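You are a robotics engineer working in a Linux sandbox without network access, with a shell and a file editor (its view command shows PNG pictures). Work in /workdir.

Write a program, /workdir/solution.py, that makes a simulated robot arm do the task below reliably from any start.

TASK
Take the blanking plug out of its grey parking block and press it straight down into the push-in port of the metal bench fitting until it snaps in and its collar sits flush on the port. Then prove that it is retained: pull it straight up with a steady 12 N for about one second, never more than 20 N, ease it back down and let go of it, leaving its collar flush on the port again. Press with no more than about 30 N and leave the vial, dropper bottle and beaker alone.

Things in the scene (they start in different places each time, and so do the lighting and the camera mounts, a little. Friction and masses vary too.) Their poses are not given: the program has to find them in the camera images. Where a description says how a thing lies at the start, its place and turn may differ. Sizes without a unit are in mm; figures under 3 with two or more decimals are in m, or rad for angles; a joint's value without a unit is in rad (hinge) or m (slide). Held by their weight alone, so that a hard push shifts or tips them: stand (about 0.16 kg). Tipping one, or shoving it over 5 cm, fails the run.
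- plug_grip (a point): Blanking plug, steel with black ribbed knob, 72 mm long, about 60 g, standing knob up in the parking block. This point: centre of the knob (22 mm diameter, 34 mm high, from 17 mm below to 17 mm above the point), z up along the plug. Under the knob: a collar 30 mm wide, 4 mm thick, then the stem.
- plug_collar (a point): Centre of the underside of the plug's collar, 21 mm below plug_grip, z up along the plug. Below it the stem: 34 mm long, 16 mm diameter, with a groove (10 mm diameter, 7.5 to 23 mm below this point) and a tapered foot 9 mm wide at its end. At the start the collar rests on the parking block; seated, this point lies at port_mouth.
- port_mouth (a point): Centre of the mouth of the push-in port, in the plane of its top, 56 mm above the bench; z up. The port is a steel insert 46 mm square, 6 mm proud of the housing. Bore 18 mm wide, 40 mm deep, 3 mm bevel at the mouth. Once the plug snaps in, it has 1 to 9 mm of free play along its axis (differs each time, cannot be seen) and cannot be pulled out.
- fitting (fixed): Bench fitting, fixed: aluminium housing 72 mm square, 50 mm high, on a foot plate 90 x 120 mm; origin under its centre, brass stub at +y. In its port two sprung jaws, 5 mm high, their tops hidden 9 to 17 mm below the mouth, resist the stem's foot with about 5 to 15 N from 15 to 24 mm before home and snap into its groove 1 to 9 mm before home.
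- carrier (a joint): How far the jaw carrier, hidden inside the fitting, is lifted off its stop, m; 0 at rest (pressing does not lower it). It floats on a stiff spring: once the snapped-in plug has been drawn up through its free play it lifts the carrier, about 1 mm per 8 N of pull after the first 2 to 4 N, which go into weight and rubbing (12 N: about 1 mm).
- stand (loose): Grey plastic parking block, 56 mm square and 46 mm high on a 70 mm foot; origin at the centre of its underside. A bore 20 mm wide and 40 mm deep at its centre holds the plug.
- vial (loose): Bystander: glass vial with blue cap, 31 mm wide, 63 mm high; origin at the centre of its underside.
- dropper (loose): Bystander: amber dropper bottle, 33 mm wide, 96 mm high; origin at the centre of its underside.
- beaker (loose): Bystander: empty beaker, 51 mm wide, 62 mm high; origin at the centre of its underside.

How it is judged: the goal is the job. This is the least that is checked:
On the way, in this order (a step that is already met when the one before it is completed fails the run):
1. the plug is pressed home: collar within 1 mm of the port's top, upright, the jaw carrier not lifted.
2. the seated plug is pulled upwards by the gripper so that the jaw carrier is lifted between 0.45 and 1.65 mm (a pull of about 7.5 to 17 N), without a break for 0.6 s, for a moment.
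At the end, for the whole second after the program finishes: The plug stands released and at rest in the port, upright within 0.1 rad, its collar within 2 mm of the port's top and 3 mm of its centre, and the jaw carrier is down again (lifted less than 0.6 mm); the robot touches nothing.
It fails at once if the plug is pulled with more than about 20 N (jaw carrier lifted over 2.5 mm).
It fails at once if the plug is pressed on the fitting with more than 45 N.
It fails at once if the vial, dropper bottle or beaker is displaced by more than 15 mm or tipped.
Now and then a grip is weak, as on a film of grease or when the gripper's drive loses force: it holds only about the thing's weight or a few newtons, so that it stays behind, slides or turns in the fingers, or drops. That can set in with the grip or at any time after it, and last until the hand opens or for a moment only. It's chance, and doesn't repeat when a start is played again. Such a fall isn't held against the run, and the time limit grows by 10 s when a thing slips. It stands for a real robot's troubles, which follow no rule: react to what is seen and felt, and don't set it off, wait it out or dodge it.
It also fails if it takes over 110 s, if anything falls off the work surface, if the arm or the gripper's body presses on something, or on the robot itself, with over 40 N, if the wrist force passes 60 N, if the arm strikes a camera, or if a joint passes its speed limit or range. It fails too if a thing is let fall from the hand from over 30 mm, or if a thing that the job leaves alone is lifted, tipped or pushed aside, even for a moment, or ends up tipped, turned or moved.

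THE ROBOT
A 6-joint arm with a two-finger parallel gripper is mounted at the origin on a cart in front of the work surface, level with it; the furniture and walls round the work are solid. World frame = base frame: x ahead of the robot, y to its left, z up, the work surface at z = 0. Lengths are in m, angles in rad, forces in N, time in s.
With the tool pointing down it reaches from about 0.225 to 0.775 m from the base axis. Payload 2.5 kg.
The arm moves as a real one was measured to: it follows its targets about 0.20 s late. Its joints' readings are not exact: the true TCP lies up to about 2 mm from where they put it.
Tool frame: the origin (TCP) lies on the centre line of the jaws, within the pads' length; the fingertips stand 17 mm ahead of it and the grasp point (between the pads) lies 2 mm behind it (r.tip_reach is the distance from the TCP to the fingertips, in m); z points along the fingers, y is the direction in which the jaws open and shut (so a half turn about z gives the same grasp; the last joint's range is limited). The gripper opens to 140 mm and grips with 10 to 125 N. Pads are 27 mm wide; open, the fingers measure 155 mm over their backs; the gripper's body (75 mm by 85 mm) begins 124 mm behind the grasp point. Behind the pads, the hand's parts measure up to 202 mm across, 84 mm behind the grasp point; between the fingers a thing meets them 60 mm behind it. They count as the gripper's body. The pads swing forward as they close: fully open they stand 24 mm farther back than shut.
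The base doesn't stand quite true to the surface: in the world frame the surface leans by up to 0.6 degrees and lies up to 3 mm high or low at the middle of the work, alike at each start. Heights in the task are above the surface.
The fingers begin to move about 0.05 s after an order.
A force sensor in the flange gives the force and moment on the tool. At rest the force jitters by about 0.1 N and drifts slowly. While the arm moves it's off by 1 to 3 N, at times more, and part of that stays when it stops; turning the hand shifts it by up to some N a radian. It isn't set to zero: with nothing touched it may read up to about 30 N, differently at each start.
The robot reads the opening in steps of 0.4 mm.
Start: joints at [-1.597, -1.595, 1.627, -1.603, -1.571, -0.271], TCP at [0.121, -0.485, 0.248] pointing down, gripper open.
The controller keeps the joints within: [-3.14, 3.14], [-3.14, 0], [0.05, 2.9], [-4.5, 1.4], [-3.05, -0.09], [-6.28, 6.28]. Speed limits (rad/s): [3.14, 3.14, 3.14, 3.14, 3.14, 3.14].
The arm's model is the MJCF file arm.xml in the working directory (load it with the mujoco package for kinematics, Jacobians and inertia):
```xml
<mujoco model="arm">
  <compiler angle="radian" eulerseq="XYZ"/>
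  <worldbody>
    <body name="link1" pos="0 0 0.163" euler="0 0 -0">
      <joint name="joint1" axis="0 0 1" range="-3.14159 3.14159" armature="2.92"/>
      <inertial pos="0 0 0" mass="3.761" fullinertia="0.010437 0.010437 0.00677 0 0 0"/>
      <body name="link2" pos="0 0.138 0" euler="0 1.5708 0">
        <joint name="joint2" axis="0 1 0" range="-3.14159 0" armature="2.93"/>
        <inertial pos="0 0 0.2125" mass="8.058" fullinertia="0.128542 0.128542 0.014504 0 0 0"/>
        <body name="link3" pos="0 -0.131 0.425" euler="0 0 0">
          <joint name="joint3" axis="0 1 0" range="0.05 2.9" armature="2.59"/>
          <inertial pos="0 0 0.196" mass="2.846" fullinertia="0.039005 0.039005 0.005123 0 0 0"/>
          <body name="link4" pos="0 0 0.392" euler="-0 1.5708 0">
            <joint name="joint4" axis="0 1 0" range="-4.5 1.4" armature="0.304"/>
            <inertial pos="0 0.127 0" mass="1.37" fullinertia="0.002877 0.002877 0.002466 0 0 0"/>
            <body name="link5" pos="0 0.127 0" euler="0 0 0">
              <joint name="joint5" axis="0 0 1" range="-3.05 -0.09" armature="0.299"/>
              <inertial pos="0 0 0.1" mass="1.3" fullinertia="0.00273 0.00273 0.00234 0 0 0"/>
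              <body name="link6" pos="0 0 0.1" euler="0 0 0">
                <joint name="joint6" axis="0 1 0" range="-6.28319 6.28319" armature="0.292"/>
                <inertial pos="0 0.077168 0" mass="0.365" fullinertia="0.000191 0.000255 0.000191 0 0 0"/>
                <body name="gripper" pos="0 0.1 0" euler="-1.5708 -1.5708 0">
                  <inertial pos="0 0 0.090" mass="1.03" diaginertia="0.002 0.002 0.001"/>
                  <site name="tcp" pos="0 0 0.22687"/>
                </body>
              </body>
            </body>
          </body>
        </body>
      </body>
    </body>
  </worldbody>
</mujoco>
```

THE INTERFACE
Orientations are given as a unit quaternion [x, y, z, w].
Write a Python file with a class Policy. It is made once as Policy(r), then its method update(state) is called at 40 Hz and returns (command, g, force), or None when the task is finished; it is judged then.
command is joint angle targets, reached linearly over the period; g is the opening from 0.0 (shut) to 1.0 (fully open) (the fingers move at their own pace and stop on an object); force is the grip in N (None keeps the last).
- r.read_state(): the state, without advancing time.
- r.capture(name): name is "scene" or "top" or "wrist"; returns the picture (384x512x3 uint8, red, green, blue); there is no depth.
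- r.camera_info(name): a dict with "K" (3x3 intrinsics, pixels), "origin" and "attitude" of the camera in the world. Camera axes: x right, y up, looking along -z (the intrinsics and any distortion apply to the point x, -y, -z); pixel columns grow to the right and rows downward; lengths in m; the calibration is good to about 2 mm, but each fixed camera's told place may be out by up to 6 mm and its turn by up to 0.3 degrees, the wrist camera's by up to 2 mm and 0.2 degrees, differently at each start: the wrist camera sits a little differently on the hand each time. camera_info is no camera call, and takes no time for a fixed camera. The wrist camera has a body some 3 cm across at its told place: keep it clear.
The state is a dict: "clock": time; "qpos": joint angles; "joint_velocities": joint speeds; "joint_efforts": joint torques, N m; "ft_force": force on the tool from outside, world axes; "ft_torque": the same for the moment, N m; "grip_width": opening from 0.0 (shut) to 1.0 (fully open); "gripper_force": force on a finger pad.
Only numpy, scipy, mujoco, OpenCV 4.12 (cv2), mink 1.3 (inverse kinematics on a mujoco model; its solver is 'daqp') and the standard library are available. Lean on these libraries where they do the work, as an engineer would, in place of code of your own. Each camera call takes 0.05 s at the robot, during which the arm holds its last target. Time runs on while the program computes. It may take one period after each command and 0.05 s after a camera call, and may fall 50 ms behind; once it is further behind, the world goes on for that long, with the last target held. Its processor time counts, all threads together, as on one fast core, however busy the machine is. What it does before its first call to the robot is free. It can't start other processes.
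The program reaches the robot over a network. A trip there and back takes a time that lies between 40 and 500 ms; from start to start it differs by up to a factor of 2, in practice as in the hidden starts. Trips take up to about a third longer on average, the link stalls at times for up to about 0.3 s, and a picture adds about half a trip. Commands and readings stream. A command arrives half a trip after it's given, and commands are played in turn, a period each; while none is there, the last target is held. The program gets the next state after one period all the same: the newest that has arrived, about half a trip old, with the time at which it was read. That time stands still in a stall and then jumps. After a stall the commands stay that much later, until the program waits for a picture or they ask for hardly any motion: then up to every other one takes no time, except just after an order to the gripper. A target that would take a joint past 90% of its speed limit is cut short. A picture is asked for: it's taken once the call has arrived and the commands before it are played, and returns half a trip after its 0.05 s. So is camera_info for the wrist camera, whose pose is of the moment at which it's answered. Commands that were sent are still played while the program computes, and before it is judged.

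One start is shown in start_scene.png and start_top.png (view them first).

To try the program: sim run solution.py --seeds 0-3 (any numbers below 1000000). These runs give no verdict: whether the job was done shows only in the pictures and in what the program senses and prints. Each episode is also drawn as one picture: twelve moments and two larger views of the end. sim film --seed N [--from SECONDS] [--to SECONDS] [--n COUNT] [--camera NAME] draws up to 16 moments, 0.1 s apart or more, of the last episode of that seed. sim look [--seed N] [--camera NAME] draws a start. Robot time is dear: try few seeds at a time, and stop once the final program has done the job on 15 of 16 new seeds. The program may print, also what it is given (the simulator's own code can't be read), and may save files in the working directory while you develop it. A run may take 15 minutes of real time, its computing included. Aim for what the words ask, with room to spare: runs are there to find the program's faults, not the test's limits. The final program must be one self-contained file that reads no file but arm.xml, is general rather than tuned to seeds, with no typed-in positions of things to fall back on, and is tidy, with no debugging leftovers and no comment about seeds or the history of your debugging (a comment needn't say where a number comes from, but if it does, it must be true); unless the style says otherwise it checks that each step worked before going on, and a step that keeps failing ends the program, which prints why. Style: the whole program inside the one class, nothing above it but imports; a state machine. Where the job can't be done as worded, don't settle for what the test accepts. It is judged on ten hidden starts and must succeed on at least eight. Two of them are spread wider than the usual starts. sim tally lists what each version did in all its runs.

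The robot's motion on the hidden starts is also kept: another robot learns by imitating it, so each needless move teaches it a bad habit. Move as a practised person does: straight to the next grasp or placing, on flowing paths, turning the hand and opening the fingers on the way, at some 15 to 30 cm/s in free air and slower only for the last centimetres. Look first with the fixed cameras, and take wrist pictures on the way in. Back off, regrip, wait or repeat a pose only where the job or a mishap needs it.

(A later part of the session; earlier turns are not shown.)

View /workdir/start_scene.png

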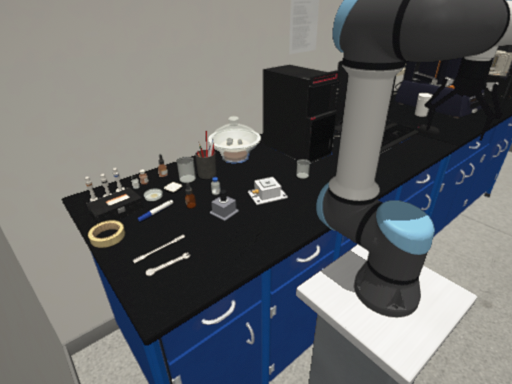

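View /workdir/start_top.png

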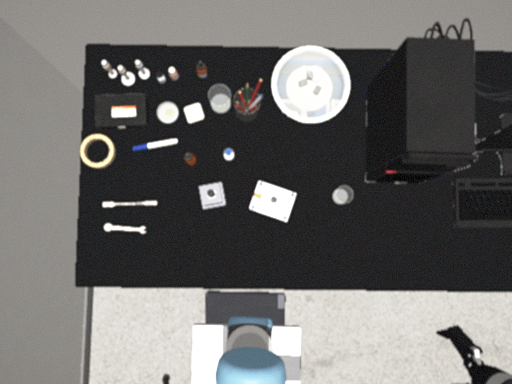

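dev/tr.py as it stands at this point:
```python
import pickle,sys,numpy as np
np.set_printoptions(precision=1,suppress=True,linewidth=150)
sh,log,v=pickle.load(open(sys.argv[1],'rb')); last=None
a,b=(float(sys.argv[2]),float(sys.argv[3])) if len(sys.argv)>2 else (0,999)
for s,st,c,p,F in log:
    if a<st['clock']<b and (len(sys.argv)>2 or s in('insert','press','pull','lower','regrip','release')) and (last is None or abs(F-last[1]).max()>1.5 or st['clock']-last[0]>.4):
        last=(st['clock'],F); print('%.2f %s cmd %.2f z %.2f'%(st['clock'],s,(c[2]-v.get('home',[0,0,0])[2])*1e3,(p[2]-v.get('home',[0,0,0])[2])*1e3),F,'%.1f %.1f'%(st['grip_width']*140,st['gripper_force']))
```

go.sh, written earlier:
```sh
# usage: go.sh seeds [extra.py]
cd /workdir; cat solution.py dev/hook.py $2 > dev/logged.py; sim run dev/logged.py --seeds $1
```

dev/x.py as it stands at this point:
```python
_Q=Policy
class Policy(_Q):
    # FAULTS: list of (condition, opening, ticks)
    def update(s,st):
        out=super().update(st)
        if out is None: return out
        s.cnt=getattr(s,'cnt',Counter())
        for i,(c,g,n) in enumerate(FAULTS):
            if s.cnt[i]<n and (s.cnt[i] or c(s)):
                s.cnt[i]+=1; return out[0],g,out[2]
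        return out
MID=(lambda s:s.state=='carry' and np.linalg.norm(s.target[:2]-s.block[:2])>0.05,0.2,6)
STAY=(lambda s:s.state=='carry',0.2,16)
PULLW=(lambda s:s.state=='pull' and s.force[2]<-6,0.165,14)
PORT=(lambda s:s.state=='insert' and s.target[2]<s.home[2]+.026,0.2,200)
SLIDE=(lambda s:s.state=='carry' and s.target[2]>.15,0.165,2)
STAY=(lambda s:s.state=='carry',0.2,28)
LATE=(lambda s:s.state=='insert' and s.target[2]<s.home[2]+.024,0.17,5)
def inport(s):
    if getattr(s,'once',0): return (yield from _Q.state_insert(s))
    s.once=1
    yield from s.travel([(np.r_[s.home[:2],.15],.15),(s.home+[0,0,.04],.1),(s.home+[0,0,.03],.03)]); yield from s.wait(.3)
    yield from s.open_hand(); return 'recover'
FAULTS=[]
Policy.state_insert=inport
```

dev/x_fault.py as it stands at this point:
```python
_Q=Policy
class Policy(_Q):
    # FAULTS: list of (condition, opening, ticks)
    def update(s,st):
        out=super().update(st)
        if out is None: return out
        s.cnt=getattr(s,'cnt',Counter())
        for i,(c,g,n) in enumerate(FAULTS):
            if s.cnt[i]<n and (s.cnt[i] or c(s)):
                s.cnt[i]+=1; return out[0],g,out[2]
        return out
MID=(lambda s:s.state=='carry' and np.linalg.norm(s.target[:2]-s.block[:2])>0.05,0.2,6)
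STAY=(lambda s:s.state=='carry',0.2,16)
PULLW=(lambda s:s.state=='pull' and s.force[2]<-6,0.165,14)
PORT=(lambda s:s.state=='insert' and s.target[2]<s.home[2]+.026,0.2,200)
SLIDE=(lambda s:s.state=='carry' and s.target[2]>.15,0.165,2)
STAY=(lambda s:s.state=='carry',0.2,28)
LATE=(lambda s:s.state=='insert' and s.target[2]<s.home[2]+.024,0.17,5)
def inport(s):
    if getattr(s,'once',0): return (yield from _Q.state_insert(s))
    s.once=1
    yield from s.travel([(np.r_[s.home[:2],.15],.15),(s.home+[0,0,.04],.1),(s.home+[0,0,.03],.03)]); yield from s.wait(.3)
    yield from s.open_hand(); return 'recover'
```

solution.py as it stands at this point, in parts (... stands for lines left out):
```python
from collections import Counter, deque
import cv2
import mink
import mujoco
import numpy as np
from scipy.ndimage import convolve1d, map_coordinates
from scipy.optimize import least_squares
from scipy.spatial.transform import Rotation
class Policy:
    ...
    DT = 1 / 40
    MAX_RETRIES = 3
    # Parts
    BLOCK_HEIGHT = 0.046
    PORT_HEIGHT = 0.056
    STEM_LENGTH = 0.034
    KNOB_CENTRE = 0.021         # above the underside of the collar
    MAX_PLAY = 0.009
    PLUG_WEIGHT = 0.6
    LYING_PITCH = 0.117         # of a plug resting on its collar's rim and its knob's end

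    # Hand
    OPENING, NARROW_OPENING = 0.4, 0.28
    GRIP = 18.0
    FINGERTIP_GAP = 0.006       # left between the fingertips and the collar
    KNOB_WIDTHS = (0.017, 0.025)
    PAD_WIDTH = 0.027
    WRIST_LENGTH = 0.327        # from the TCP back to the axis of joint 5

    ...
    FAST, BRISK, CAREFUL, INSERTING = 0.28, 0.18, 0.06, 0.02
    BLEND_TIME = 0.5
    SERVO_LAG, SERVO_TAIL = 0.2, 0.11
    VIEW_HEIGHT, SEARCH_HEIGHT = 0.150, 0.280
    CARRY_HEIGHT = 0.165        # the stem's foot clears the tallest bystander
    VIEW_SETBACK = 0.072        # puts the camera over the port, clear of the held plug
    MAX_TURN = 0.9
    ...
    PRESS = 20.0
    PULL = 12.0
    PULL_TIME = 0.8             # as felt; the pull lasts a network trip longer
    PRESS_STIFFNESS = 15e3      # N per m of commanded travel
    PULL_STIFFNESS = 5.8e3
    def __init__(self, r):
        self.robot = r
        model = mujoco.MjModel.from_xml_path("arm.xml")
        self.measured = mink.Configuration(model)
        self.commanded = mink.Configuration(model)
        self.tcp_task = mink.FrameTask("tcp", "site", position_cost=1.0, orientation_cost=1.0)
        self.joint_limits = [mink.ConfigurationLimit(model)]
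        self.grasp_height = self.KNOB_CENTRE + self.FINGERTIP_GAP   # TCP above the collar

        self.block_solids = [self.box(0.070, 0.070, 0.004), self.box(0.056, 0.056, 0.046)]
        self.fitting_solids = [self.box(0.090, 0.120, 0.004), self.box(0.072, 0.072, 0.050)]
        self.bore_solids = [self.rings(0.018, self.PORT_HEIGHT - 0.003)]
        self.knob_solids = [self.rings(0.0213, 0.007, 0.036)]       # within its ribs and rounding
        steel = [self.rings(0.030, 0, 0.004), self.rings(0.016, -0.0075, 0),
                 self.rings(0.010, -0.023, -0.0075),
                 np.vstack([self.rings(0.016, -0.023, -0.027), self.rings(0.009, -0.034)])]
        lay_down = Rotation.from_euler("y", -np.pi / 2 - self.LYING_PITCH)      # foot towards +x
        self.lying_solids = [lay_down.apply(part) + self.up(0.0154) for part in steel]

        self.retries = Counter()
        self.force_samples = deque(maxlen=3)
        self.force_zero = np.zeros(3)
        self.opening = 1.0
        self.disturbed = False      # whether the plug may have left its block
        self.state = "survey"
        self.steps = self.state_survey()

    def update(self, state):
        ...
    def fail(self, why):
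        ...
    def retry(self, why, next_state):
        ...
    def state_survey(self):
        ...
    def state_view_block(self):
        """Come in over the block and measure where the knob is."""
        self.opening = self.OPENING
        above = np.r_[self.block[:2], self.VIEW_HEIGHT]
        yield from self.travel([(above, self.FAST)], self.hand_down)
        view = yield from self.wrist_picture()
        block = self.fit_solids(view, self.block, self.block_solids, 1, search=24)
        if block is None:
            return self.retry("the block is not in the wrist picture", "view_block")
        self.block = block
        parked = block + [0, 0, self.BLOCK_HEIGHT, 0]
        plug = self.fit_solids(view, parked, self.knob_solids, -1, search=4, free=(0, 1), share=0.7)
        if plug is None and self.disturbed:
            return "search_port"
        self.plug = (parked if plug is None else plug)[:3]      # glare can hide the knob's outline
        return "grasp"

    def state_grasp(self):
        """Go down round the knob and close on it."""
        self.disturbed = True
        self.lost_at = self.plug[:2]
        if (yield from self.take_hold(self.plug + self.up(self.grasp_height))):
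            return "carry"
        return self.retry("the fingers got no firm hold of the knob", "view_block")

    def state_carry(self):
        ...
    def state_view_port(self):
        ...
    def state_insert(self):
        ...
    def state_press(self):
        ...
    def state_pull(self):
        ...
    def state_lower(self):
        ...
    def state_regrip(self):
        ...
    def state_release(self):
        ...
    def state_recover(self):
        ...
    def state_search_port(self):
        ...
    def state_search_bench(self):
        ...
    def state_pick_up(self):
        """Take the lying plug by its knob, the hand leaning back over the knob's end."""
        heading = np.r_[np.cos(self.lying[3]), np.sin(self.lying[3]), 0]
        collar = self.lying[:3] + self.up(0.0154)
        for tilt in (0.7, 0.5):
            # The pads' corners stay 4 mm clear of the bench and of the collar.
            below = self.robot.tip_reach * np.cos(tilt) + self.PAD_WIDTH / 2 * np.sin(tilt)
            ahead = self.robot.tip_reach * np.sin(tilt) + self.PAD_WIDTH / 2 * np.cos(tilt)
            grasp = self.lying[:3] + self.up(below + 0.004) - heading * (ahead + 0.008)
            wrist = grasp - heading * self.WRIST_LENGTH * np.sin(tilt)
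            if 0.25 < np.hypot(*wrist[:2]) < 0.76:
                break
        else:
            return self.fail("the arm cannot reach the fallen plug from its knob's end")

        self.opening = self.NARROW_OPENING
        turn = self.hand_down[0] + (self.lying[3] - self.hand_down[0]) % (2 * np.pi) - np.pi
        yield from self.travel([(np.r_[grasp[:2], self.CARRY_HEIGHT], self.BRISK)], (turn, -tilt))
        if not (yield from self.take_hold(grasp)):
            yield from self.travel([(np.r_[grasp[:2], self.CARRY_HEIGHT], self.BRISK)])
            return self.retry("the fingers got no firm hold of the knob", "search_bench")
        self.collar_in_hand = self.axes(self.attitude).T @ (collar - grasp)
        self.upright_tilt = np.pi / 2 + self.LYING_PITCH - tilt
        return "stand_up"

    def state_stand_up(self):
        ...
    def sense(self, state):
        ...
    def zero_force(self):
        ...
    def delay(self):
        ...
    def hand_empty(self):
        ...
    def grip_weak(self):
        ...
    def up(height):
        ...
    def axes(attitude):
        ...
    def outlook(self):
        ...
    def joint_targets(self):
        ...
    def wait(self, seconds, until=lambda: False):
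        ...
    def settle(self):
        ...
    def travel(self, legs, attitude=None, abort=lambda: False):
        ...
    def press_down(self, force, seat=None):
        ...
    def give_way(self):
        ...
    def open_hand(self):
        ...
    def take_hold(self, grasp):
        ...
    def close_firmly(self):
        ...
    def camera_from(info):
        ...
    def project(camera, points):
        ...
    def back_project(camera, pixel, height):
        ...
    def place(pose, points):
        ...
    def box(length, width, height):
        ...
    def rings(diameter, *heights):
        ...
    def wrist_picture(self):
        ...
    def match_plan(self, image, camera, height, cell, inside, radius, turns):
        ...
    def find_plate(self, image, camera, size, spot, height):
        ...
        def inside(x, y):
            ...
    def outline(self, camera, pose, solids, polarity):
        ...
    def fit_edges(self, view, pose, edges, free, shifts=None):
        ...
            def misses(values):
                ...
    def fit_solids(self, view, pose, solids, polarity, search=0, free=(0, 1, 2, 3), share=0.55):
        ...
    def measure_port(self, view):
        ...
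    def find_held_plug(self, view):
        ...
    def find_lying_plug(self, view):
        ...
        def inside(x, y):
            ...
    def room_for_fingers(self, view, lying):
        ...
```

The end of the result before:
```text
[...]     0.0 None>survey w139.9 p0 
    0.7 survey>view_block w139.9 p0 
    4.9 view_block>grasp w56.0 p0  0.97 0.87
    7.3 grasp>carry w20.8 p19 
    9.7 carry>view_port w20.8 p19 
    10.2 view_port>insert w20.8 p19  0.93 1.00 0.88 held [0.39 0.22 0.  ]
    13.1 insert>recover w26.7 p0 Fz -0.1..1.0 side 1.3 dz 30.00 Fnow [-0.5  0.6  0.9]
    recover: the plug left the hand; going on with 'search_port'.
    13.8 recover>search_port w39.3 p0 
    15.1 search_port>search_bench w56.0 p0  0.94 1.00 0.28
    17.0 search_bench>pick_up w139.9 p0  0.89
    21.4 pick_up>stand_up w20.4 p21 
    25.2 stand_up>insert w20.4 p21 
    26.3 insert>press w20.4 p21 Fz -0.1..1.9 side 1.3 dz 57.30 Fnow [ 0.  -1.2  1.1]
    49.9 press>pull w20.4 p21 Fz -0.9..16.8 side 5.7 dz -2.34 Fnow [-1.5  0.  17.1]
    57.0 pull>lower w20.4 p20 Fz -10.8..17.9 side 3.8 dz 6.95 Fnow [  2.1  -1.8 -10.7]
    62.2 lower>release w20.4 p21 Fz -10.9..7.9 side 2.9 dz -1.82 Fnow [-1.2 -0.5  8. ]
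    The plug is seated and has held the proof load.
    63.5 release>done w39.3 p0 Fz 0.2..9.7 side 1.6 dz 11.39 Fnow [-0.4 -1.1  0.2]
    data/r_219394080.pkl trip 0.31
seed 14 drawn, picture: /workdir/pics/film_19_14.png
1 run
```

```bash
cd /workdir; python - <<'E'
s=open('solution.py').read()
s=s.replace("self.up(0.0154)","self.up(self.LYING_HEIGHT)")
s=s.replace("its knob's end\n\n    # Hand","its knob's end\n    LYING_HEIGHT = 0.0154       # of its collar's centre then\n\n    # Hand")
s=s.replace("        self.lost_at = self.plug[:2]\n","")
s=s.replace("        self.block = block\n","        self.block = block\n")
open('solution.py','w').write(s)
E
sed -i 's/s.home+\[0,0,.03\],.03/s.home+[0,0,.019],.02/' dev/x_fault.py
t(){ (cat dev/x_fault.py; echo "FAULTS=[$2]"; echo "$3") > dev/x.py; bash dev/go.sh $1 dev/x.py; }
t 15 "" "Policy.state_insert=inport"; sed -n 1,330p solution.py; awk 'length>100' solution.py
```

```text
seed 15: ran (58.33 s, 0.1 s of it while the program computed)
  peaks (forces smoothed over 0.04 s; joint_speed as a share of its limit): {'wrist_N': 18.35, 'joint_speed': 0.31}
  printed:
    0.0 None>survey w139.9 p0 
    0.6 survey>view_block w139.9 p0 
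    4.3 view_block>grasp w56.0 p0  0.99 0.87
    6.6 grasp>carry w20.8 p20 
    8.5 carry>view_port w20.8 p19 
    9.1 view_port>insert w20.8 p19  0.95 1.00 0.98 held [ 0.6  -1.96 -0.  ]
    12.5 insert>recover w30.8 p0 Fz -0.6..2.0 side 1.6 dz 19.11 Fnow [ 0.5 -0.9  1.4]
    recover: the plug left the hand; going on with 'search_port'.
    13.3 recover>search_port w39.3 p0 
    14.5 search_port>search_bench w56.0 p0  0.96 1.00 0.19
    16.4 search_bench>pick_up w139.9 p0  0.40 0.86
    20.6 pick_up>stand_up w20.4 p50 
    24.4 stand_up>insert w20.4 p49 
    25.5 insert>press w20.4 p49 Fz -0.6..2.0 side 1.6 dz 51.92 Fnow [ 0.7 -0.1  0.9]
    45.8 press>pull w20.4 p51 Fz -0.7..16.9 side 5.6 dz -7.06 Fnow [-4.4 -0.1 17.1]
    51.0 pull>lower w20.4 p45 Fz -11.1..18.3 side 4.5 dz 1.67 Fnow [  2.4  -3.1 -11. ]
    55.6 lower>release w20.4 p49 Fz -11.2..8.0 side 4.3 dz -6.70 Fnow [-1.2 -0.4  8.1]
    The plug is seated and has held the proof load.
    56.7 release>done w39.3 p0 Fz -0.1..10.8 side 1.9 dz 10.58 Fnow [ 0.8 -0.4  0.2]
    data/r_219764801.pkl trip 0.24
seed 15 drawn, picture: /workdir/pics/film_20_15.png
1 run
from collections import Counter, deque

import cv2
import mink
import mujoco
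import numpy as np
from scipy.ndimage import convolve1d, map_coordinates
from scipy.optimize import least_squares
from scipy.spatial.transform import Rotation


class Policy:
    """Moves the blanking plug from its block into the port and proves that it is retained.

    A state machine. Each `state_*` method is a generator that yields once per control
    period and returns the name of the next state:

        survey -> view_block -> grasp -> carry -> view_port -> insert -> press -> pull
               -> lower -> release -> done

    A plug that slips in the port is taken again in `regrip`. One that leaves the hand is
    looked for in `recover`, `search_port` and `search_bench`; from the bench it goes to the
    port by `pick_up` and `stand_up`.

    Lengths are in m, forces in N. A thing's pose is (x, y, z, turn about z); the hand's
    attitude is (turn about z, tilt from pointing down).
    """

    DT = 1 / 40
    MAX_RETRIES = 3

    # Parts
    BLOCK_HEIGHT = 0.046
    PORT_HEIGHT = 0.056
    STEM_LENGTH = 0.034
    KNOB_CENTRE = 0.021         # above the underside of the collar
    MAX_PLAY = 0.009
    PLUG_WEIGHT = 0.6
    LYING_PITCH = 0.117         # of a plug resting on its collar's rim and its knob's end
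    LYING_HEIGHT = 0.0154       # of its collar's centre then

    # Hand
    OPENING, NARROW_OPENING = 0.4, 0.28
    GRIP = 18.0
    FINGERTIP_GAP = 0.006       # left between the fingertips and the collar
    KNOB_WIDTHS = (0.017, 0.025)
    PAD_WIDTH = 0.027
    WRIST_LENGTH = 0.327        # from the TCP back to the axis of joint 5

    # Motion
    FAST, BRISK, CAREFUL, INSERTING = 0.28, 0.18, 0.06, 0.02
    BLEND_TIME = 0.5
    SERVO_LAG, SERVO_TAIL = 0.2, 0.11
    VIEW_HEIGHT, SEARCH_HEIGHT = 0.150, 0.280
    CARRY_HEIGHT = 0.165        # the stem's foot clears the tallest bystander
    VIEW_SETBACK = 0.072        # puts the camera over the port, clear of the held plug
    MAX_TURN = 0.9

    # Contact
    PRESS = 20.0
    PULL = 12.0
    PULL_TIME = 0.8             # as felt; the pull lasts a network trip longer
    PRESS_STIFFNESS = 15e3      # N per m of commanded travel
    PULL_STIFFNESS = 5.8e3

    def __init__(self, r):
        self.robot = r
        model = mujoco.MjModel.from_xml_path("arm.xml")
        self.measured = mink.Configuration(model)
        self.commanded = mink.Configuration(model)
        self.tcp_task = mink.FrameTask("tcp", "site", position_cost=1.0, orientation_cost=1.0)
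        self.joint_limits = [mink.ConfigurationLimit(model)]
        self.grasp_height = self.KNOB_CENTRE + self.FINGERTIP_GAP   # TCP above the collar

        self.block_solids = [self.box(0.070, 0.070, 0.004), self.box(0.056, 0.056, 0.046)]
        self.fitting_solids = [self.box(0.090, 0.120, 0.004), self.box(0.072, 0.072, 0.050)]
        self.bore_solids = [self.rings(0.018, self.PORT_HEIGHT - 0.003)]
        self.knob_solids = [self.rings(0.0213, 0.007, 0.036)]       # within its ribs and rounding
        steel = [self.rings(0.030, 0, 0.004), self.rings(0.016, -0.0075, 0),
                 self.rings(0.010, -0.023, -0.0075),
                 np.vstack([self.rings(0.016, -0.023, -0.027), self.rings(0.009, -0.034)])]
        lay_down = Rotation.from_euler("y", -np.pi / 2 - self.LYING_PITCH)      # foot towards +x
        self.lying_solids = [lay_down.apply(part) + self.up(self.LYING_HEIGHT) for part in steel]

        self.retries = Counter()
        self.force_samples = deque(maxlen=3)
        self.force_zero = np.zeros(3)
        self.opening = 1.0
        self.disturbed = False      # whether the plug may have left its block
        self.state = "survey"
        self.steps = self.state_survey()

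    def update(self, state):
        self.sense(state)
        while True:
            try:
                next(self.steps)
                return self.joint_targets(), self.opening, self.GRIP
            except StopIteration as end:
                self.state = end.value
                if self.state in ("done", "failed"):
                    return None
                self.steps = getattr(self, "state_" + self.state)()

    def fail(self, why):
        print(f"Stopped in state '{self.state}': {why}.")
        return "failed"

    def retry(self, why, next_state):
        self.retries[self.state] += 1
        if self.retries[self.state] > self.MAX_RETRIES:
            return self.fail(f"{why}, again after {self.MAX_RETRIES} retries")
        print(f"{self.state}: {why}; going on with '{next_state}'.")
        return next_state

    # ------------------------------------------------------------------ states

    def state_survey(self):
        """Find the block and the fitting from above; learn the camera mount and the delay."""
        self.commanded.update(self.joints)
        self.target = self.tcp.copy()
        self.attitude = np.array([np.arctan2(self.tcp_axes[1, 0], self.tcp_axes[0, 0]), 0.0])
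        image = self.robot.capture("top")
        top = self.camera_from(self.robot.camera_info("top"))

        asked = self.robot.read_state()["clock"]
        K, origin, axes = self.camera_from(self.robot.camera_info("wrist"))
        self.trip = np.clip(self.robot.read_state()["clock"] - asked, 0.04, 0.5)
        self.mount = K, self.tcp_axes.T @ (origin - self.tcp), self.tcp_axes.T @ axes

        self.block = self.find_plate(image, top, (0.072, 0.072), 0.011, 0.04)
        self.fitting = self.find_plate(image, top, (0.090, 0.120), 0.007, 0.02)
        yield
        if self.block is None or self.fitting is None:
            return self.retry("the block or the fitting is not in the top picture", "survey")

        # One attitude serves the whole job, with the camera leading towards the fitting.
        way = self.fitting - self.block
        turn = np.clip(np.arctan2(way[1], way[0]), -self.MAX_TURN, self.MAX_TURN)
        self.hand_down = np.array([turn, 0.0])
        return "view_block"

    def state_view_block(self):
        """Come in over the block and measure where the knob is."""
        self.opening = self.OPENING
        above = np.r_[self.block[:2], self.VIEW_HEIGHT]
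        yield from self.travel([(above, self.FAST)], self.hand_down)
        view = yield from self.wrist_picture()
        block = self.fit_solids(view, self.block, self.block_solids, 1, search=24)
        if block is None:
            return self.retry("the block is not in the wrist picture", "view_block")
        self.block = block
        parked = block + [0, 0, self.BLOCK_HEIGHT, 0]
        plug = self.fit_solids(view, parked, self.knob_solids, -1, search=4, free=(0, 1), share=0.7)
        if plug is None and self.disturbed:
            return "search_port"
        self.plug = (parked if plug is None else plug)[:3]      # glare can hide the knob's outline
        return "grasp"

    def state_grasp(self):
        """Go down round the knob and close on it."""
        self.disturbed = True
        if (yield from self.take_hold(self.plug + self.up(self.grasp_height))):
            return "carry"
        return self.retry("the fingers got no firm hold of the knob", "view_block")

    def state_carry(self):
        """Lift the plug straight out and bring it to where the camera overlooks the port."""
        above = np.r_[self.target[:2], self.CARRY_HEIGHT]
        yield from self.travel([(above, self.BRISK), (self.outlook(), self.FAST)],
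                               abort=self.hand_empty)
        return "recover" if self.hand_empty() else "view_port"

    def state_view_port(self):
        """Measure port and plug in one picture, so that the camera's errors cancel."""
        view = yield from self.wrist_picture()
        if self.hand_empty():
            return "recover"
        self.zero_force()
        if not self.measure_port(view):
            return self.retry("the port is not in the wrist picture", "view_port")

        offset = self.find_held_plug(view)
        self.aim_seen = offset is not None
        if offset is None:
            offset = -self.up(0.028)        # allow for its hanging by the knob's very top
        self.home = self.port + self.up(self.grasp_height) - np.r_[offset[:2], 0]
        self.sag = -offset[2]               # how much sooner than `home` it may be seated
        return "insert"

    def state_insert(self):
        """Go over the port and in, stopping short of where the plug could meet anything hard."""
        entry = self.home + self.up(self.STEM_LENGTH + self.sag + 0.004)
        legs = [(np.r_[entry[:2], max(entry[2] + 0.02, self.target[2] - 0.015)], self.BRISK)]
        if self.aim_seen:
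            short = self.home + self.up(0.0025 + 1.4 * self.sag)
            legs += [(entry, 2 * self.CAREFUL), (np.minimum(short, entry), self.INSERTING)]
        else:
            legs += [(entry, self.CAREFUL)]
        yield from self.travel(
            legs, abort=lambda: self.hand_empty() or np.linalg.norm(self.force) > 1.3 * self.PRESS)
        return "recover" if self.hand_empty() else "press"

    def state_press(self):
        """Feel the plug home, with more force than the jaws can resist."""
        stopped = yield from self.press_down(0.85 * self.PRESS)
        if self.hand_empty():
            return "recover"
        if not stopped:
            return self.fail("the plug met no seat")
        self.seat = self.tcp[2]
        if self.seat > self.home[2] + self.sag + 0.025:
            return self.retry("the plug is stuck at the mouth",
                              "stand_up" if self.attitude[1] else "carry")
        if self.grip_weak():
            return self.retry("the grip has gone weak", "regrip")
        return "pull"

    def state_pull(self):
        """Draw the plug up through its free play and hold the proof load."""
        goal = self.PULL - self.PLUG_WEIGHT         # the force's zero includes the weight
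        speed = goal / self.PULL_STIFFNESS / self.delay()
        start = unsteady = self.clock
        while self.clock - unsteady < self.PULL_TIME:
            pull = -self.force[2]
            if abs(pull - goal) > 1.2:
                unsteady = self.clock
            if (self.grip_weak() or self.tcp[2] > self.seat + self.MAX_PLAY + 0.005
                    or self.clock - start > 20):
                self.proven = False
                return self.retry("the pull was not held", "lower")

            # Never lead the hand by more than would give the load, were the play used up.
            room = self.tcp[2] + (goal - pull) / self.PULL_STIFFNESS - self.target[2]
            if room > 0:
                self.target[2] += min(room, speed * self.DT)
            elif pull > goal / 3:
                self.target[2] += 0.5 * speed * (goal - pull) / goal * self.DT
            self.give_way()
            yield
        self.proven = True
        return "lower"

    def state_lower(self):
        """Ease the plug down until its collar is felt on the port."""
        stopped = yield from self.press_down(0.4 * self.PRESS, self.seat)
        if self.hand_empty():
            return "recover"
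        if not stopped:
            return self.fail("the collar did not come down on the port")
        return "release" if self.proven else "regrip"

    def state_regrip(self):
        """Take a fresh hold of the seated plug."""
        yield from self.open_hand()
        yield from self.travel([(np.r_[self.target[:2], self.home[2]], self.CAREFUL)])
        self.sag = 0.0
        if (yield from self.close_firmly()):
            return "press"
        return self.retry("the fingers got no firm hold of the knob", "regrip")

    def state_release(self):
        """Let go and lift the hand clear."""
        if not (yield from self.open_hand()):
            return self.retry("the fingers did not open", "release")
        yield from self.travel([(self.target + self.up(0.06), self.BRISK)])
        print("The plug is seated and has held the proof load.")
        return "done"

    def state_recover(self):
        """The plug has left the hand: rise clear and choose where to look first."""
        at_block = np.linalg.norm(self.tcp[:2] - self.block[:2]) < 0.04
        self.lost_at = self.tcp[:2].copy()
        if self.target[2] < self.VIEW_HEIGHT:
            yield from self.travel([(np.r_[self.target[:2], self.VIEW_HEIGHT], self.BRISK)])
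        self.opening = self.OPENING
        return self.retry("the plug left the hand", "view_block" if at_block else "search_port")

    def state_search_port(self):
        """Measure the port and, if the plug has dropped into it, take hold of it there."""
        yield from self.travel([(self.outlook(), self.FAST)], self.hand_down)
        view = yield from self.wrist_picture()
        if not self.measure_port(view):
            return self.retry("the port is not in the wrist picture", "search_port")
        on_jaws = self.port + self.up(0.020)
        plug = self.fit_solids(view, np.r_[on_jaws, 0], self.knob_solids, -1, search=24,
                               free=(0, 1), share=0.5)
        if plug is None:
            return "search_bench"

        # Closing the jaws along the way it leans sets it upright.
        lean = plug[:2] - on_jaws[:2]
        turn = self.attitude[0]
        if np.linalg.norm(lean) > 0.002:
            turn += (np.arctan2(lean[1], lean[0]) - turn) % np.pi - np.pi / 2
        yield from self.travel([(np.r_[self.port[:2], self.CARRY_HEIGHT], self.BRISK)], (turn, 0.0))
        yield from self.settle()
        self.zero_force()
        if not (yield from self.take_hold(on_jaws + self.up(self.grasp_height + 0.003))):
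            return self.retry("the fingers got no firm hold of the knob", "search_port")
        self.home, self.sag = self.port + self.up(self.grasp_height), 0.010
        return "press"

    def state_search_bench(self):
        """Look over the bench from higher up for the plug lying on its side."""
        self.opening = 1.0
        for spot in (self.lost_at, self.fitting[:2], self.block[:2]):
            yield from self.travel([(np.r_[spot, self.SEARCH_HEIGHT], self.FAST)], self.hand_down)
            view = yield from self.wrist_picture()
            self.lying = self.find_lying_plug(view)
            if self.lying is not None:
                if not self.room_for_fingers(view, self.lying):
                    return self.fail("the fallen plug lies too close to something to be picked up")
                return "pick_up"
        return self.fail("the fallen plug is not to be seen lying flat on the bench")

    def state_pick_up(self):
        """Take the lying plug by its knob, the hand leaning back over the knob's end."""
        heading = np.r_[np.cos(self.lying[3]), np.sin(self.lying[3]), 0]
        collar = self.lying[:3] + self.up(self.LYING_HEIGHT)
        for tilt in (0.7, 0.5):
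            # The pads' corners stay 4 mm clear of the bench and of the collar.
            below = self.robot.tip_reach * np.cos(tilt) + self.PAD_WIDTH / 2 * np.sin(tilt)
            ahead = self.robot.tip_reach * np.sin(tilt) + self.PAD_WIDTH / 2 * np.cos(tilt)
            grasp = self.lying[:3] + self.up(below + 0.004) - heading * (ahead + 0.008)
            wrist = grasp - heading * self.WRIST_LENGTH * np.sin(tilt)
            if 0.25 < np.hypot(*wrist[:2]) < 0.76:
                break
        else:
            return self.fail("the arm cannot reach the fallen plug from its knob's end")
            return np.min([size[0] / 2 - abs(x), size[1] / 2 - abs(y), np.hypot(x, y) - spot], axis=0)
                    if all(cv2.pointPolygonTest(o, (p[a] + t * edge).tolist(), False) < 0 for o in others):
            offset = offsets[k + 1] + 0.25 * (before - after) / np.minimum(before - 2 * peak + after, -1e-6)
        """Pose of solids whose silhouette lies within `search` pixels of that at `pose`, or None."""
        pose, matched = self.fit_edges(view, pose, lambda p: self.outline(view[1], p, solids, polarity),
        """Pose of the fallen plug, on the bench under its collar with x towards its foot, or None."""
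```

```bash
cd /workdir; sim film --seed 15 --from 12 --to 15.5 --n 12 --camera wrist; sim film --seed 15 --from 16 --to 27 --n 12 --camera wrist; python dev/tr.py data/r_219764801.pkl 19 22; ls -t pics | head -2
```

```text
picture: /workdir/pics/part_0_15.png
picture: /workdir/pics/part_1_15.png
19.02 pick_up cmd 42.79 z 83.79 [ 0.9 -2.5  1.5] 39.3 0.0
19.43 pick_up cmd -36.67 z 52.33 [ 1.8 -1.7  2.1] 39.3 0.0
19.84 pick_up cmd -58.00 z -18.46 [ 0.8 -2.2  1.9] 39.3 0.0
20.26 pick_up cmd -58.02 z -56.08 [ 1.7 -2.1  1.5] 39.3 0.0
20.49 pick_up cmd -58.02 z -57.80 [ 1.7 -2.2  3.1] 22.6 16.4
20.52 pick_up cmd -58.02 z -57.77 [ 3.1 -2.7  4.9] 20.4 50.2
20.59 stand_up cmd -58.02 z -57.78 [ 1.6 -2.1  5.9] 20.4 50.2
20.99 stand_up cmd -26.46 z -57.80 [ 1.1 -2.5  6.5] 20.4 50.4
21.07 stand_up cmd -13.02 z -57.63 [ 1.8 -2.   4.6] 20.4 49.7
21.11 stand_up cmd -4.02 z -57.32 [ 2.2 -2.2  1.8] 20.4 49.1
21.36 stand_up cmd 40.98 z -41.53 [ 1.2 -2.3  0.3] 20.4 49.1
21.79 stand_up cmd 83.25 z 30.37 [ 1.4 -2.   0.2] 20.4 49.1
part_1_15.png
part_0_15.png
```

View /workdir/pics/part_0_15.png

View /workdir/pics/part_1_15.png

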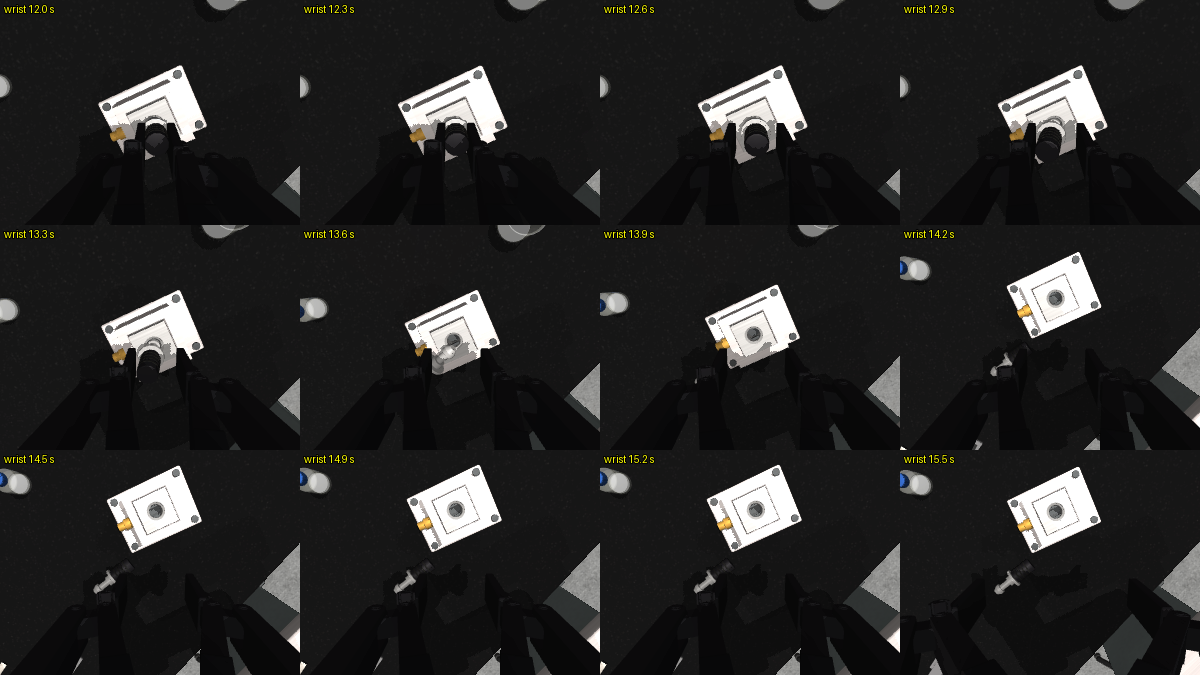

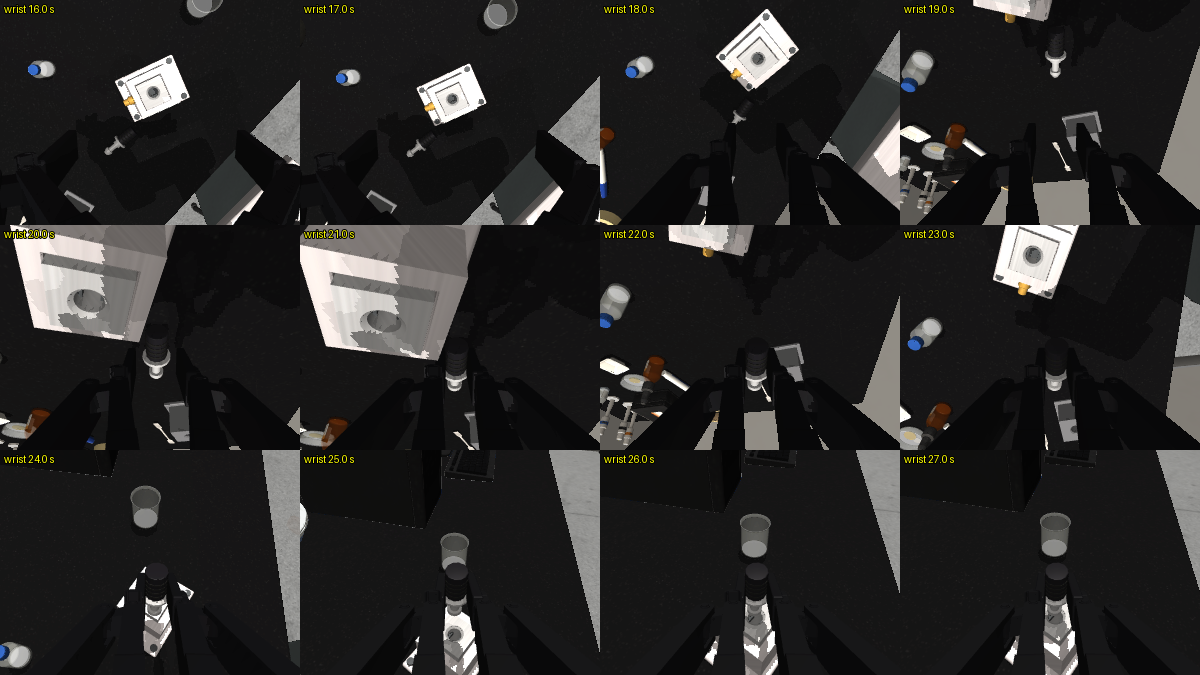

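```bash
cd /workdir; python - <<'E'
s=open('solution.py').read()
def rep(a,b,n=1):
    global s
    assert s.count(a)==n,(a,s.count(a))
    s=s.replace(a,b)
def between(a,b,new):
    global s
    i=s.index(a); j=s.index(b,i); s=s[:i]+new+s[j:]
between("    def state_search_port","    def state_search_bench",'''    def state_locate_port(self):
        """Measure the port with the empty hand: a hand that holds a fallen plug is tilted."""
        if self.port is None:
            yield from self.travel([(self.outlook(), self.FAST)], self.hand_down)
            if not self.measure_port((yield from self.wrist_picture())):
                return self.retry("the port is not in the wrist picture", "locate_port")
        return "search_bench"

''')
s=s.replace('"search_port"','"locate_port"')
between("    A plug that slips in the port","    Lengths are",'''    A plug that slips in the port is taken again in `regrip`. One that leaves the hand is taken
    from its block again or, if it has fallen, from the bench:

        recover -> locate_port -> search_bench -> pick_up -> stand_up -> insert

''')
rep("        self.opening = 1.0\n        self.disturbed","        self.opening = 1.0\n        self.port = None\n        self.disturbed")
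rep("        self.block = block\n","        self.block = block\n        self.last_place = block[:2]\n")
s=s.replace("self.lost_at","self.last_place")
rep('''        if self.hand_empty():
            return "recover"
        if not stopped:
            return self.fail("the collar''','''        if self.hand_empty():
            return self.retry("the fingers slid off the knob", "regrip")
        if not stopped:
            return self.fail("the collar''')
rep('''            return np.min([size[0] / 2 - abs(x), size[1] / 2 - abs(y), np.hypot(x, y) - spot], axis=0)''',
'''            within = np.minimum(size[0] / 2 - abs(x), size[1] / 2 - abs(y))
            return np.minimum(within, np.hypot(x, y) - spot)''')
rep('''                    if all(cv2.pointPolygonTest(o, (p[a] + t * edge).tolist(), False) < 0 for o in others):''',
'''                    pixel = (p[a] + t * edge).tolist()
                    if all(cv2.pointPolygonTest(other, pixel, False) < 0 for other in others):''')
rep('''            offset = offsets[k + 1] + 0.25 * (before - after) / np.minimum(before - 2 * peak + after, -1e-6)''',
'''            bend = np.minimum(before - 2 * peak + after, -1e-6)
            offset = offsets[k + 1] + 0.25 * (before - after) / bend''')
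rep("Pose of solids whose silhouette lies within `search` pixels of that at `pose`, or None.","Pose of solids seen within `search` pixels of where `pose` puts them, or None.")
rep('''        pose, matched = self.fit_edges(view, pose, lambda p: self.outline(view[1], p, solids, polarity),
                                       free, shifts if search else None)''','''        pose, matched = self.fit_edges(
            view, pose, lambda p: self.outline(view[1], p, solids, polarity), free,
            shifts if search else None)''')
rep("Pose of the fallen plug, on the bench under its collar with x towards its foot, or None.","Pose of the fallen plug (origin under its collar, x towards its foot), or None.")
open('solution.py','w').write(s)
E
sed -n 338,700p solution.py; sim run solution.py --seeds 100-103
```

```text
        self.zero_force()
        return "recover" if self.hand_empty() else "insert"

    # ----------------------------------------------------------------- sensing

    def sense(self, state):
        self.clock = state["clock"]
        self.joints = np.array(state["qpos"])
        self.measured.update(self.joints)
        pose = self.measured.get_transform_frame_to_world("tcp", "site")
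        self.tcp, self.tcp_axes = pose.translation(), pose.rotation().as_matrix()
        self.force_samples.append(np.array(state["ft_force"]))
        self.force = np.mean(self.force_samples, axis=0) - self.force_zero
        self.width = 0.140 * state["grip_width"]
        self.pad_force = state["gripper_force"]

    def zero_force(self):
        self.force_zero = self.force_samples[-1]
        self.force_samples.clear()
        self.force = np.zeros(3)

    def delay(self):
        """Time from giving a command to feeling its effect."""
        return self.trip + self.SERVO_LAG

    def hand_empty(self):
        return self.width < 0.007

    def grip_weak(self):
        return (self.pad_force < 0.7 * self.GRIP
                or not self.KNOB_WIDTHS[0] < self.width < self.KNOB_WIDTHS[1])

    # ------------------------------------------------------------------ motion

    @staticmethod
    def up(height):
        return np.array([0.0, 0.0, height])

    @staticmethod
    def axes(attitude):
        turn, tilt = attitude
        return Rotation.from_euler("yxz", [tilt, np.pi, turn]).as_matrix()

    def outlook(self):
        """Where the TCP is when the camera is over the port."""
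        ahead = self.axes(self.hand_down)[:, 0]
        return np.r_[self.fitting[:2], self.CARRY_HEIGHT] - self.VIEW_SETBACK * ahead

    def joint_targets(self):
        self.tcp_task.set_target(mink.SE3.from_rotation_and_translation(
            mink.SO3.from_matrix(self.axes(self.attitude)), self.target))
        for _ in range(2):
            step = mink.solve_ik(self.commanded, [self.tcp_task], 1.0, "daqp", damping=1e-6,
                                 limits=self.joint_limits)
            self.commanded.integrate_inplace(step, 1.0)
        return self.commanded.q

    def wait(self, seconds, until=lambda: False):
        """Hold still until the condition is met or the time is up; tell whether it was met."""
        for _ in range(round(seconds / self.DT)):
            if until():
                return True
            yield
        return False

    def settle(self):
        """Wait until the arm, which is further on than its readings, has come to rest."""
        near = 0.0002 * np.exp(min(self.trip, 0.3) / self.SERVO_TAIL)
        yield from self.wait(2.0, lambda: np.linalg.norm(self.tcp - self.target) < near)

    def travel(self, legs, attitude=None, abort=lambda: False):
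        """Follow (point, speed) legs with rounded corners, turning to `attitude` on the way."""
        points = np.array([self.target] + [point for point, _ in legs])
        durations = np.linalg.norm(np.diff(points, axis=0), axis=1) / [v for _, v in legs]
        first = self.attitude
        turn = np.zeros(2) if attitude is None else attitude - first
        durations = np.maximum(durations, 1e-3)
        durations *= max(1.0, np.linalg.norm(turn) / durations.sum())      # at most 1 rad/s
        times = np.r_[0, np.cumsum(durations)]
        knots = np.c_[points, times / times[-1]]

        half = round(self.BLEND_TIME / 2 / self.DT)
        ticks = np.arange(1 - half, np.ceil(times[-1] / self.DT) + half) * self.DT
        path = np.column_stack([np.interp(ticks, times, column) for column in knots.T])
        window = np.hanning(2 * half + 1)
        for *point, share in convolve1d(path, window / window.sum(), axis=0, mode="nearest"):
            step = point - self.target
            if abort():
                for _ in range(5):
                    step *= 0.6
                    self.target = self.target + step
                    yield
                return
            self.target = np.array(point)
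            self.attitude = first + share * turn
            yield

    def press_down(self, force, seat=None):
        """Go down until `force` is felt, slowing near a known `seat`; tell whether it was."""
        # The target leads the hand by a bounded stroke, so late readings cannot build up force.
        stroke = self.PRESS / self.PRESS_STIFFNESS
        extra = 0.0
        deadline = self.clock + 50
        while (self.force[2] < force or np.hypot(*self.force[:2]) > 8.0
               or self.tcp[2] - self.target[2] > 3 * stroke):
            if self.hand_empty() or self.clock > deadline or self.tcp[2] < self.home[2] - 0.012:
                return False
            step = stroke / self.delay() * self.DT
            load = self.force[2] / self.PRESS
            extra = min(extra + 0.4 * step * (1 - load), 1.5 * stroke) if load > 0.25 else 0.0
            if seat is not None:
                step *= np.clip((self.target[2] - seat) / 0.0006 + 0.3, 0.3, 1.0)
            room = self.target[2] - (self.tcp[2] - stroke - extra)
            self.target[2] -= np.clip(room, -np.inf if load > 1.3 else 0.0, step)
            self.give_way()
            yield
        return True

    def give_way(self):
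        """Yield sideways to the bore's wall."""
        side = self.force[:2]
        excess = 1 - 2.0 / max(np.linalg.norm(side), 2.0)
        self.target[:2] += 6e-5 * excess * side * self.DT

    def open_hand(self):
        self.opening = self.NARROW_OPENING
        return (yield from self.wait(2.0, lambda: self.width > self.KNOB_WIDTHS[1]))

    def take_hold(self, grasp):
        """Go down to `grasp` and close; without a firm hold, open and rise again."""
        yield from self.travel([(grasp + self.up(0.035), self.BRISK),
                                (grasp + self.up(0.008), self.BRISK), (grasp, self.CAREFUL)])
        yield from self.wait(self.SERVO_LAG)
        if (yield from self.close_firmly()):
            return True
        yield from self.open_hand()
        yield from self.travel([(grasp + self.up(0.045), self.BRISK)])
        return False

    def close_firmly(self):
        """Close on the knob, once more if the grip comes out weak; tell whether it is firm."""
        for attempt in range(2):
            if attempt:
                yield from self.open_hand()
            self.opening = 0.0
            yield from self.wait(1.0 + self.trip, lambda: not self.grip_weak())
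            yield from self.wait(0.1)
            if not self.grip_weak():
                return True
            if self.hand_empty():
                break
        return False

    # ------------------------------------------------------------------ vision

    @staticmethod
    def camera_from(info):
        """(K, origin, axes), the axes being right, down and forward."""
        axes = Rotation.from_quat(info["attitude"]).as_matrix() * [1, -1, -1]
        return np.array(info["K"]), np.array(info["origin"]), axes

    @staticmethod
    def project(camera, points):
        K, origin, axes = camera
        pixels = (points - origin) @ axes @ K.T
        return pixels[..., :2] / pixels[..., 2:]

    @staticmethod
    def back_project(camera, pixel, height):
        K, origin, axes = camera
        ray = axes @ np.linalg.solve(K, np.r_[pixel, 1])
        return origin + ray * (height - origin[2]) / ray[2]

    @staticmethod
    def place(pose, points):
        c, s = np.cos(pose[3]), np.sin(pose[3])
        return points @ np.array([[c, s, 0], [-s, c, 0], [0, 0, 1]]) + pose[:3]

    @staticmethod
    def box(length, width, height):
        return np.array([[x * length, y * width, z]
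                         for x in (-0.5, 0.5) for y in (-0.5, 0.5) for z in (0, height)])

    @staticmethod
    def rings(diameter, *heights):
        return np.array([[diameter / 2 * np.cos(a), diameter / 2 * np.sin(a), z]
                         for a in np.arange(32) * np.pi / 16 for z in heights])

    def wrist_picture(self):
        """Take a picture at rest; return the view as (log brightness, camera)."""
        yield from self.settle()
        grey = cv2.cvtColor(self.robot.capture("wrist"), cv2.COLOR_RGB2GRAY)
        self.sense(self.robot.read_state())
        K, origin, axes = self.mount
        camera = K, self.tcp + self.tcp_axes @ origin, self.tcp_axes @ axes
        return cv2.GaussianBlur(np.log(grey.astype(np.float32) + 10), (0, 0), 0.7), camera

    def match_plan(self, image, camera, height, cell, inside, radius, turns):
        """Match a bright shape on a plane; return its best (score, pose) places, best first.

        inside(x, y) is how far a point lies within the shape, in the shape's own frame."""
        grid = np.stack(np.meshgrid(np.arange(0.18, 0.84, cell), np.arange(-0.5, 0.5, cell),
                                    [height], indexing="ij"), axis=-1)[:, :, 0]
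        pixels = self.project(camera, grid).astype(np.float32)
        plan = cv2.remap(image, pixels, None, cv2.INTER_LINEAR, borderMode=cv2.BORDER_REFLECT)
        n = int(radius / cell)
        x, y = np.mgrid[-n:n + 1, -n:n + 1] * cell
        scores = []
        for turn in turns:
            depth = inside(x * np.cos(turn) + y * np.sin(turn), y * np.cos(turn) - x * np.sin(turn))
            template = np.clip(0.5 + depth / (2 * cell), 0, 1).astype(np.float32)
            scores.append(cv2.matchTemplate(plan, template, cv2.TM_CCOEFF_NORMED))
        in_picture = np.all((pixels > 0) & (pixels < image.shape[::-1]), axis=-1)
        best = np.max(scores, axis=0) * in_picture[n:-n, n:-n]
        places = []
        for _ in range(5):
            _, score, _, (j, i) = cv2.minMaxLoc(best)
            turn = turns[np.argmax([s[i, j] for s in scores])]
            places.append((score, np.r_[grid[i + n, j + n, :2], 0, turn]))
            cv2.circle(best, (j, i), n // 2, 0, -1)
        return places

    def find_plate(self, image, camera, size, spot, height):
        """Pose of the bright rectangle with a dark spot at its centre, or None."""
        def inside(x, y):
            within = np.minimum(size[0] / 2 - abs(x), size[1] / 2 - abs(y))
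            return np.minimum(within, np.hypot(x, y) - spot)

        grey = np.sqrt(cv2.cvtColor(image, cv2.COLOR_RGB2GRAY).astype(np.float32))
        turns = np.arange(0, np.pi / 2 if size[0] == size[1] else np.pi, np.pi / 24)
        radius = np.hypot(*size) / 2 + 0.008
        score, pose = self.match_plan(grey, camera, height, 0.003, inside, radius, turns)[0]
        return pose if score > 0.7 else None

    def outline(self, camera, pose, solids, polarity):
        """Model points on the silhouette of convex solids, and image normals towards bright.

        `polarity` is 1 for a thing brighter than its background, -1 for a darker one."""
        pixels = [self.project(camera, self.place(pose, s)).astype(np.float32) for s in solids]
        hulls = [cv2.convexHull(p, returnPoints=False)[:, 0] for p in pixels]
        points, normals = [], []
        for k, (solid, p, hull) in enumerate(zip(solids, pixels, hulls)):
            others = [pixels[j][hulls[j]] for j in range(len(solids)) if j != k]
            for a, b in zip(hull, np.roll(hull, -1)):
                edge = p[b] - p[a]
                length = np.hypot(*edge)
                count = max(1, int(length / 3))
                for t in (np.arange(count) + 0.5) / count:
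                    pixel = (p[a] + t * edge).tolist()
                    if all(cv2.pointPolygonTest(other, pixel, False) < 0 for other in others):
                        points.append(solid[a] + t * (solid[b] - solid[a]))
                        normals.append(polarity * np.array([-edge[1], edge[0]]) / length)
        return np.array(points), np.array(normals)

    def fit_edges(self, view, pose, edges, free, shifts=None):
        """Fit the `free` parts of a pose so that edges(pose) lie on the picture's edges.

        `shifts` are image offsets to try first. Returns the pose and the share of edge matched."""
        grey, camera = view
        pose, free = np.array(pose), list(free)
        if shifts is not None:
            points, normals = edges(pose)
            down, right = np.gradient(cv2.GaussianBlur(grey, (0, 0), 1.5))
            tried = self.project(camera, self.place(pose, points)) + shifts[:, None]
            u, v = np.clip(np.rint(tried), 0, np.array(grey.shape[::-1]) - 1).astype(int).T
            score = normals[:, 0] @ right[v, u] + normals[:, 1] @ down[v, u]
            pixel = self.project(camera, pose[:3]) + shifts[score.argmax()]
            pose[:3] = self.back_project(camera, pixel, pose[2])

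        for reach in (6, 3, 2) if len(free) > 2 else (3, 2):
            points, normals = edges(pose)
            pixels = self.project(camera, self.place(pose, points))
            offsets = np.arange(-reach - 1, reach + 1.1, 0.5)
            lines = pixels[:, None] + offsets[:, None] * normals[:, None]
            profile = map_coordinates(grey, [lines[..., 1], lines[..., 0]], order=1, mode="nearest")
            slope = profile[:, 2:] - profile[:, :-2]
            k = slope[:, 1:-1].argmax(axis=1) + 1
            before, peak, after = (slope[np.arange(len(k)), k + d] for d in (-1, 0, 1))
            bend = np.minimum(before - 2 * peak + after, -1e-6)
            offset = offsets[k + 1] + 0.25 * (before - after) / bend
            found = pixels + offset[:, None] * normals
            seen = (peak > 0.06) & (peak >= before) & (peak >= after)
            if seen.sum() < 8:
                return pose, 0.0

            def misses(values):
                pose[free] = values
                error = self.project(camera, self.place(pose, points[seen])) - found[seen]
                return (error * normals[seen]).sum(axis=1)

            fit = least_squares(misses, pose[free], loss="cauchy", f_scale=reach / 6,
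                                x_scale="jac", max_nfev=15)
            pose[free] = fit.x
        return pose, np.sum(abs(fit.fun) < 0.8) / len(points)

    def fit_solids(self, view, pose, solids, polarity, search=0, free=(0, 1, 2, 3), share=0.55):
        """Pose of solids seen within `search` pixels of where `pose` puts them, or None."""
        shifts = np.mgrid[-search:search + 1:2, -search:search + 1:2].reshape(2, -1).T
        pose, matched = self.fit_edges(
            view, pose, lambda p: self.outline(view[1], p, solids, polarity), free,
            shifts if search else None)
        return pose if matched >= share else None

    def measure_port(self, view):
        """Take the port's height from the fitting's outline and its centre from the bore."""
        fitting = self.fit_solids(view, self.fitting, self.fitting_solids, 1, search=24)
        if fitting is None:
            return False
        bore = self.fit_solids(view, fitting, self.bore_solids, -1, free=(0, 1))
        agree = bore is not None and np.linalg.norm(bore - fitting) < 0.0015
        self.fitting = bore if agree else fitting
        self.port = self.fitting[:3] + self.up(self.PORT_HEIGHT)
        return True

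    def find_held_plug(self, view):
        """Offset of the held plug from where it should hang, or None.

        The camera sees the bright crescent of collar in front of the knob."""
        camera = view[1]
        angles = np.linspace(-0.85, 0.85, 21)
        arc = np.c_[np.cos(angles), np.sin(angles), np.zeros_like(angles)]
        points = np.vstack([0.011 * arc + self.up(0.007), 0.015 * arc + self.up(0.003)])
        outwards = np.c_[-np.sin(angles), -np.cos(angles)]
        normals = np.vstack([outwards, -outwards])
        ahead = self.tcp_axes[:, 0]
        nominal = np.r_[self.tcp - self.up(self.grasp_height), np.arctan2(ahead[1], ahead[0])]
        shifts = np.mgrid[-6:7, -16:7].reshape(2, -1).T
        pose, matched = self.fit_edges(view, nominal, lambda _: (points, normals), (0, 1), shifts)
        if matched < 0.4:
            return None

        # A plug that has slid down looks like one further forward.
        offset = (pose - nominal)[:3]
        if offset @ ahead > 0.0012:
            ray = pose[:3] - camera[1]
            offset -= ray * (offset @ ahead) / (ray @ ahead)
        return offset

    def find_lying_plug(self, view):
        """Pose of the fallen plug (origin under its collar, x towards its foot), or None."""
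        def inside(x, y):
            collar = np.minimum(0.003 - abs(x + 0.001), 0.015 - abs(y))
            stem = np.minimum(0.017 - abs(x - 0.016), 0.007 - abs(y))
            return np.maximum(collar, stem)

        turns = np.arange(36) * np.pi / 18
        for _, guess in self.match_plan(*view, 0.012, 0.002, inside, 0.042, turns):
            guess[2] = (self.block[2] + self.fitting[2]) / 2
            pose = self.fit_solids(view, guess, self.lying_solids, 1, free=(0, 1, 3), share=0.8)
            if pose is not None:
                return pose
        return None

    def room_for_fingers(self, view, lying):
        """Whether the bench is bare on both sides of a lying plug's knob."""
        grey, camera = view
        spots = np.array([[x, side * y, 0.008] for x in np.linspace(-0.045, -0.012, 10)
                          for y in (0.017, 0.022, 0.027) for side in (-1, 1)])
        pixels = self.project(camera, self.place(lying, spots))
        brightness = map_coordinates(grey, pixels.T[::-1], order=1, mode="nearest")
        return np.mean(brightness > np.median(grey) + 0.8) < 0.1
seed 100: ran (25.44 s)
  peaks (forces smoothed over 0.04 s; joint_speed as a share of its limit): {'wrist_N': 20.55, 'joint_speed': 0.3}
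  printed:
    The plug is seated and has held the proof load.
seed 101: ran (36.68 s)
  peaks (forces smoothed over 0.04 s; joint_speed as a share of its limit): {'wrist_N': 18.36, 'joint_speed': 0.25}
  printed:
    The plug is seated and has held the proof load.
seed 102: ran (31.12 s)
  peaks (forces smoothed over 0.04 s; joint_speed as a share of its limit): {'wrist_N': 19.59, 'joint_speed': 0.24}
  printed:
    The plug is seated and has held the proof load.
seed 103: ran (30.28 s)
  peaks (forces smoothed over 0.04 s; joint_speed as a share of its limit): {'wrist_N': 19.27, 'joint_speed': 0.24}
  printed:
    The plug is seated and has held the proof load.
seed 100 drawn, picture: /workdir/pics/film_24_100.png
seed 101 drawn, picture: /workdir/pics/film_24_101.png
seed 102 drawn, picture: /workdir/pics/film_24_102.png
seed 103 drawn, picture: /workdir/pics/film_24_103.png
4 run
```

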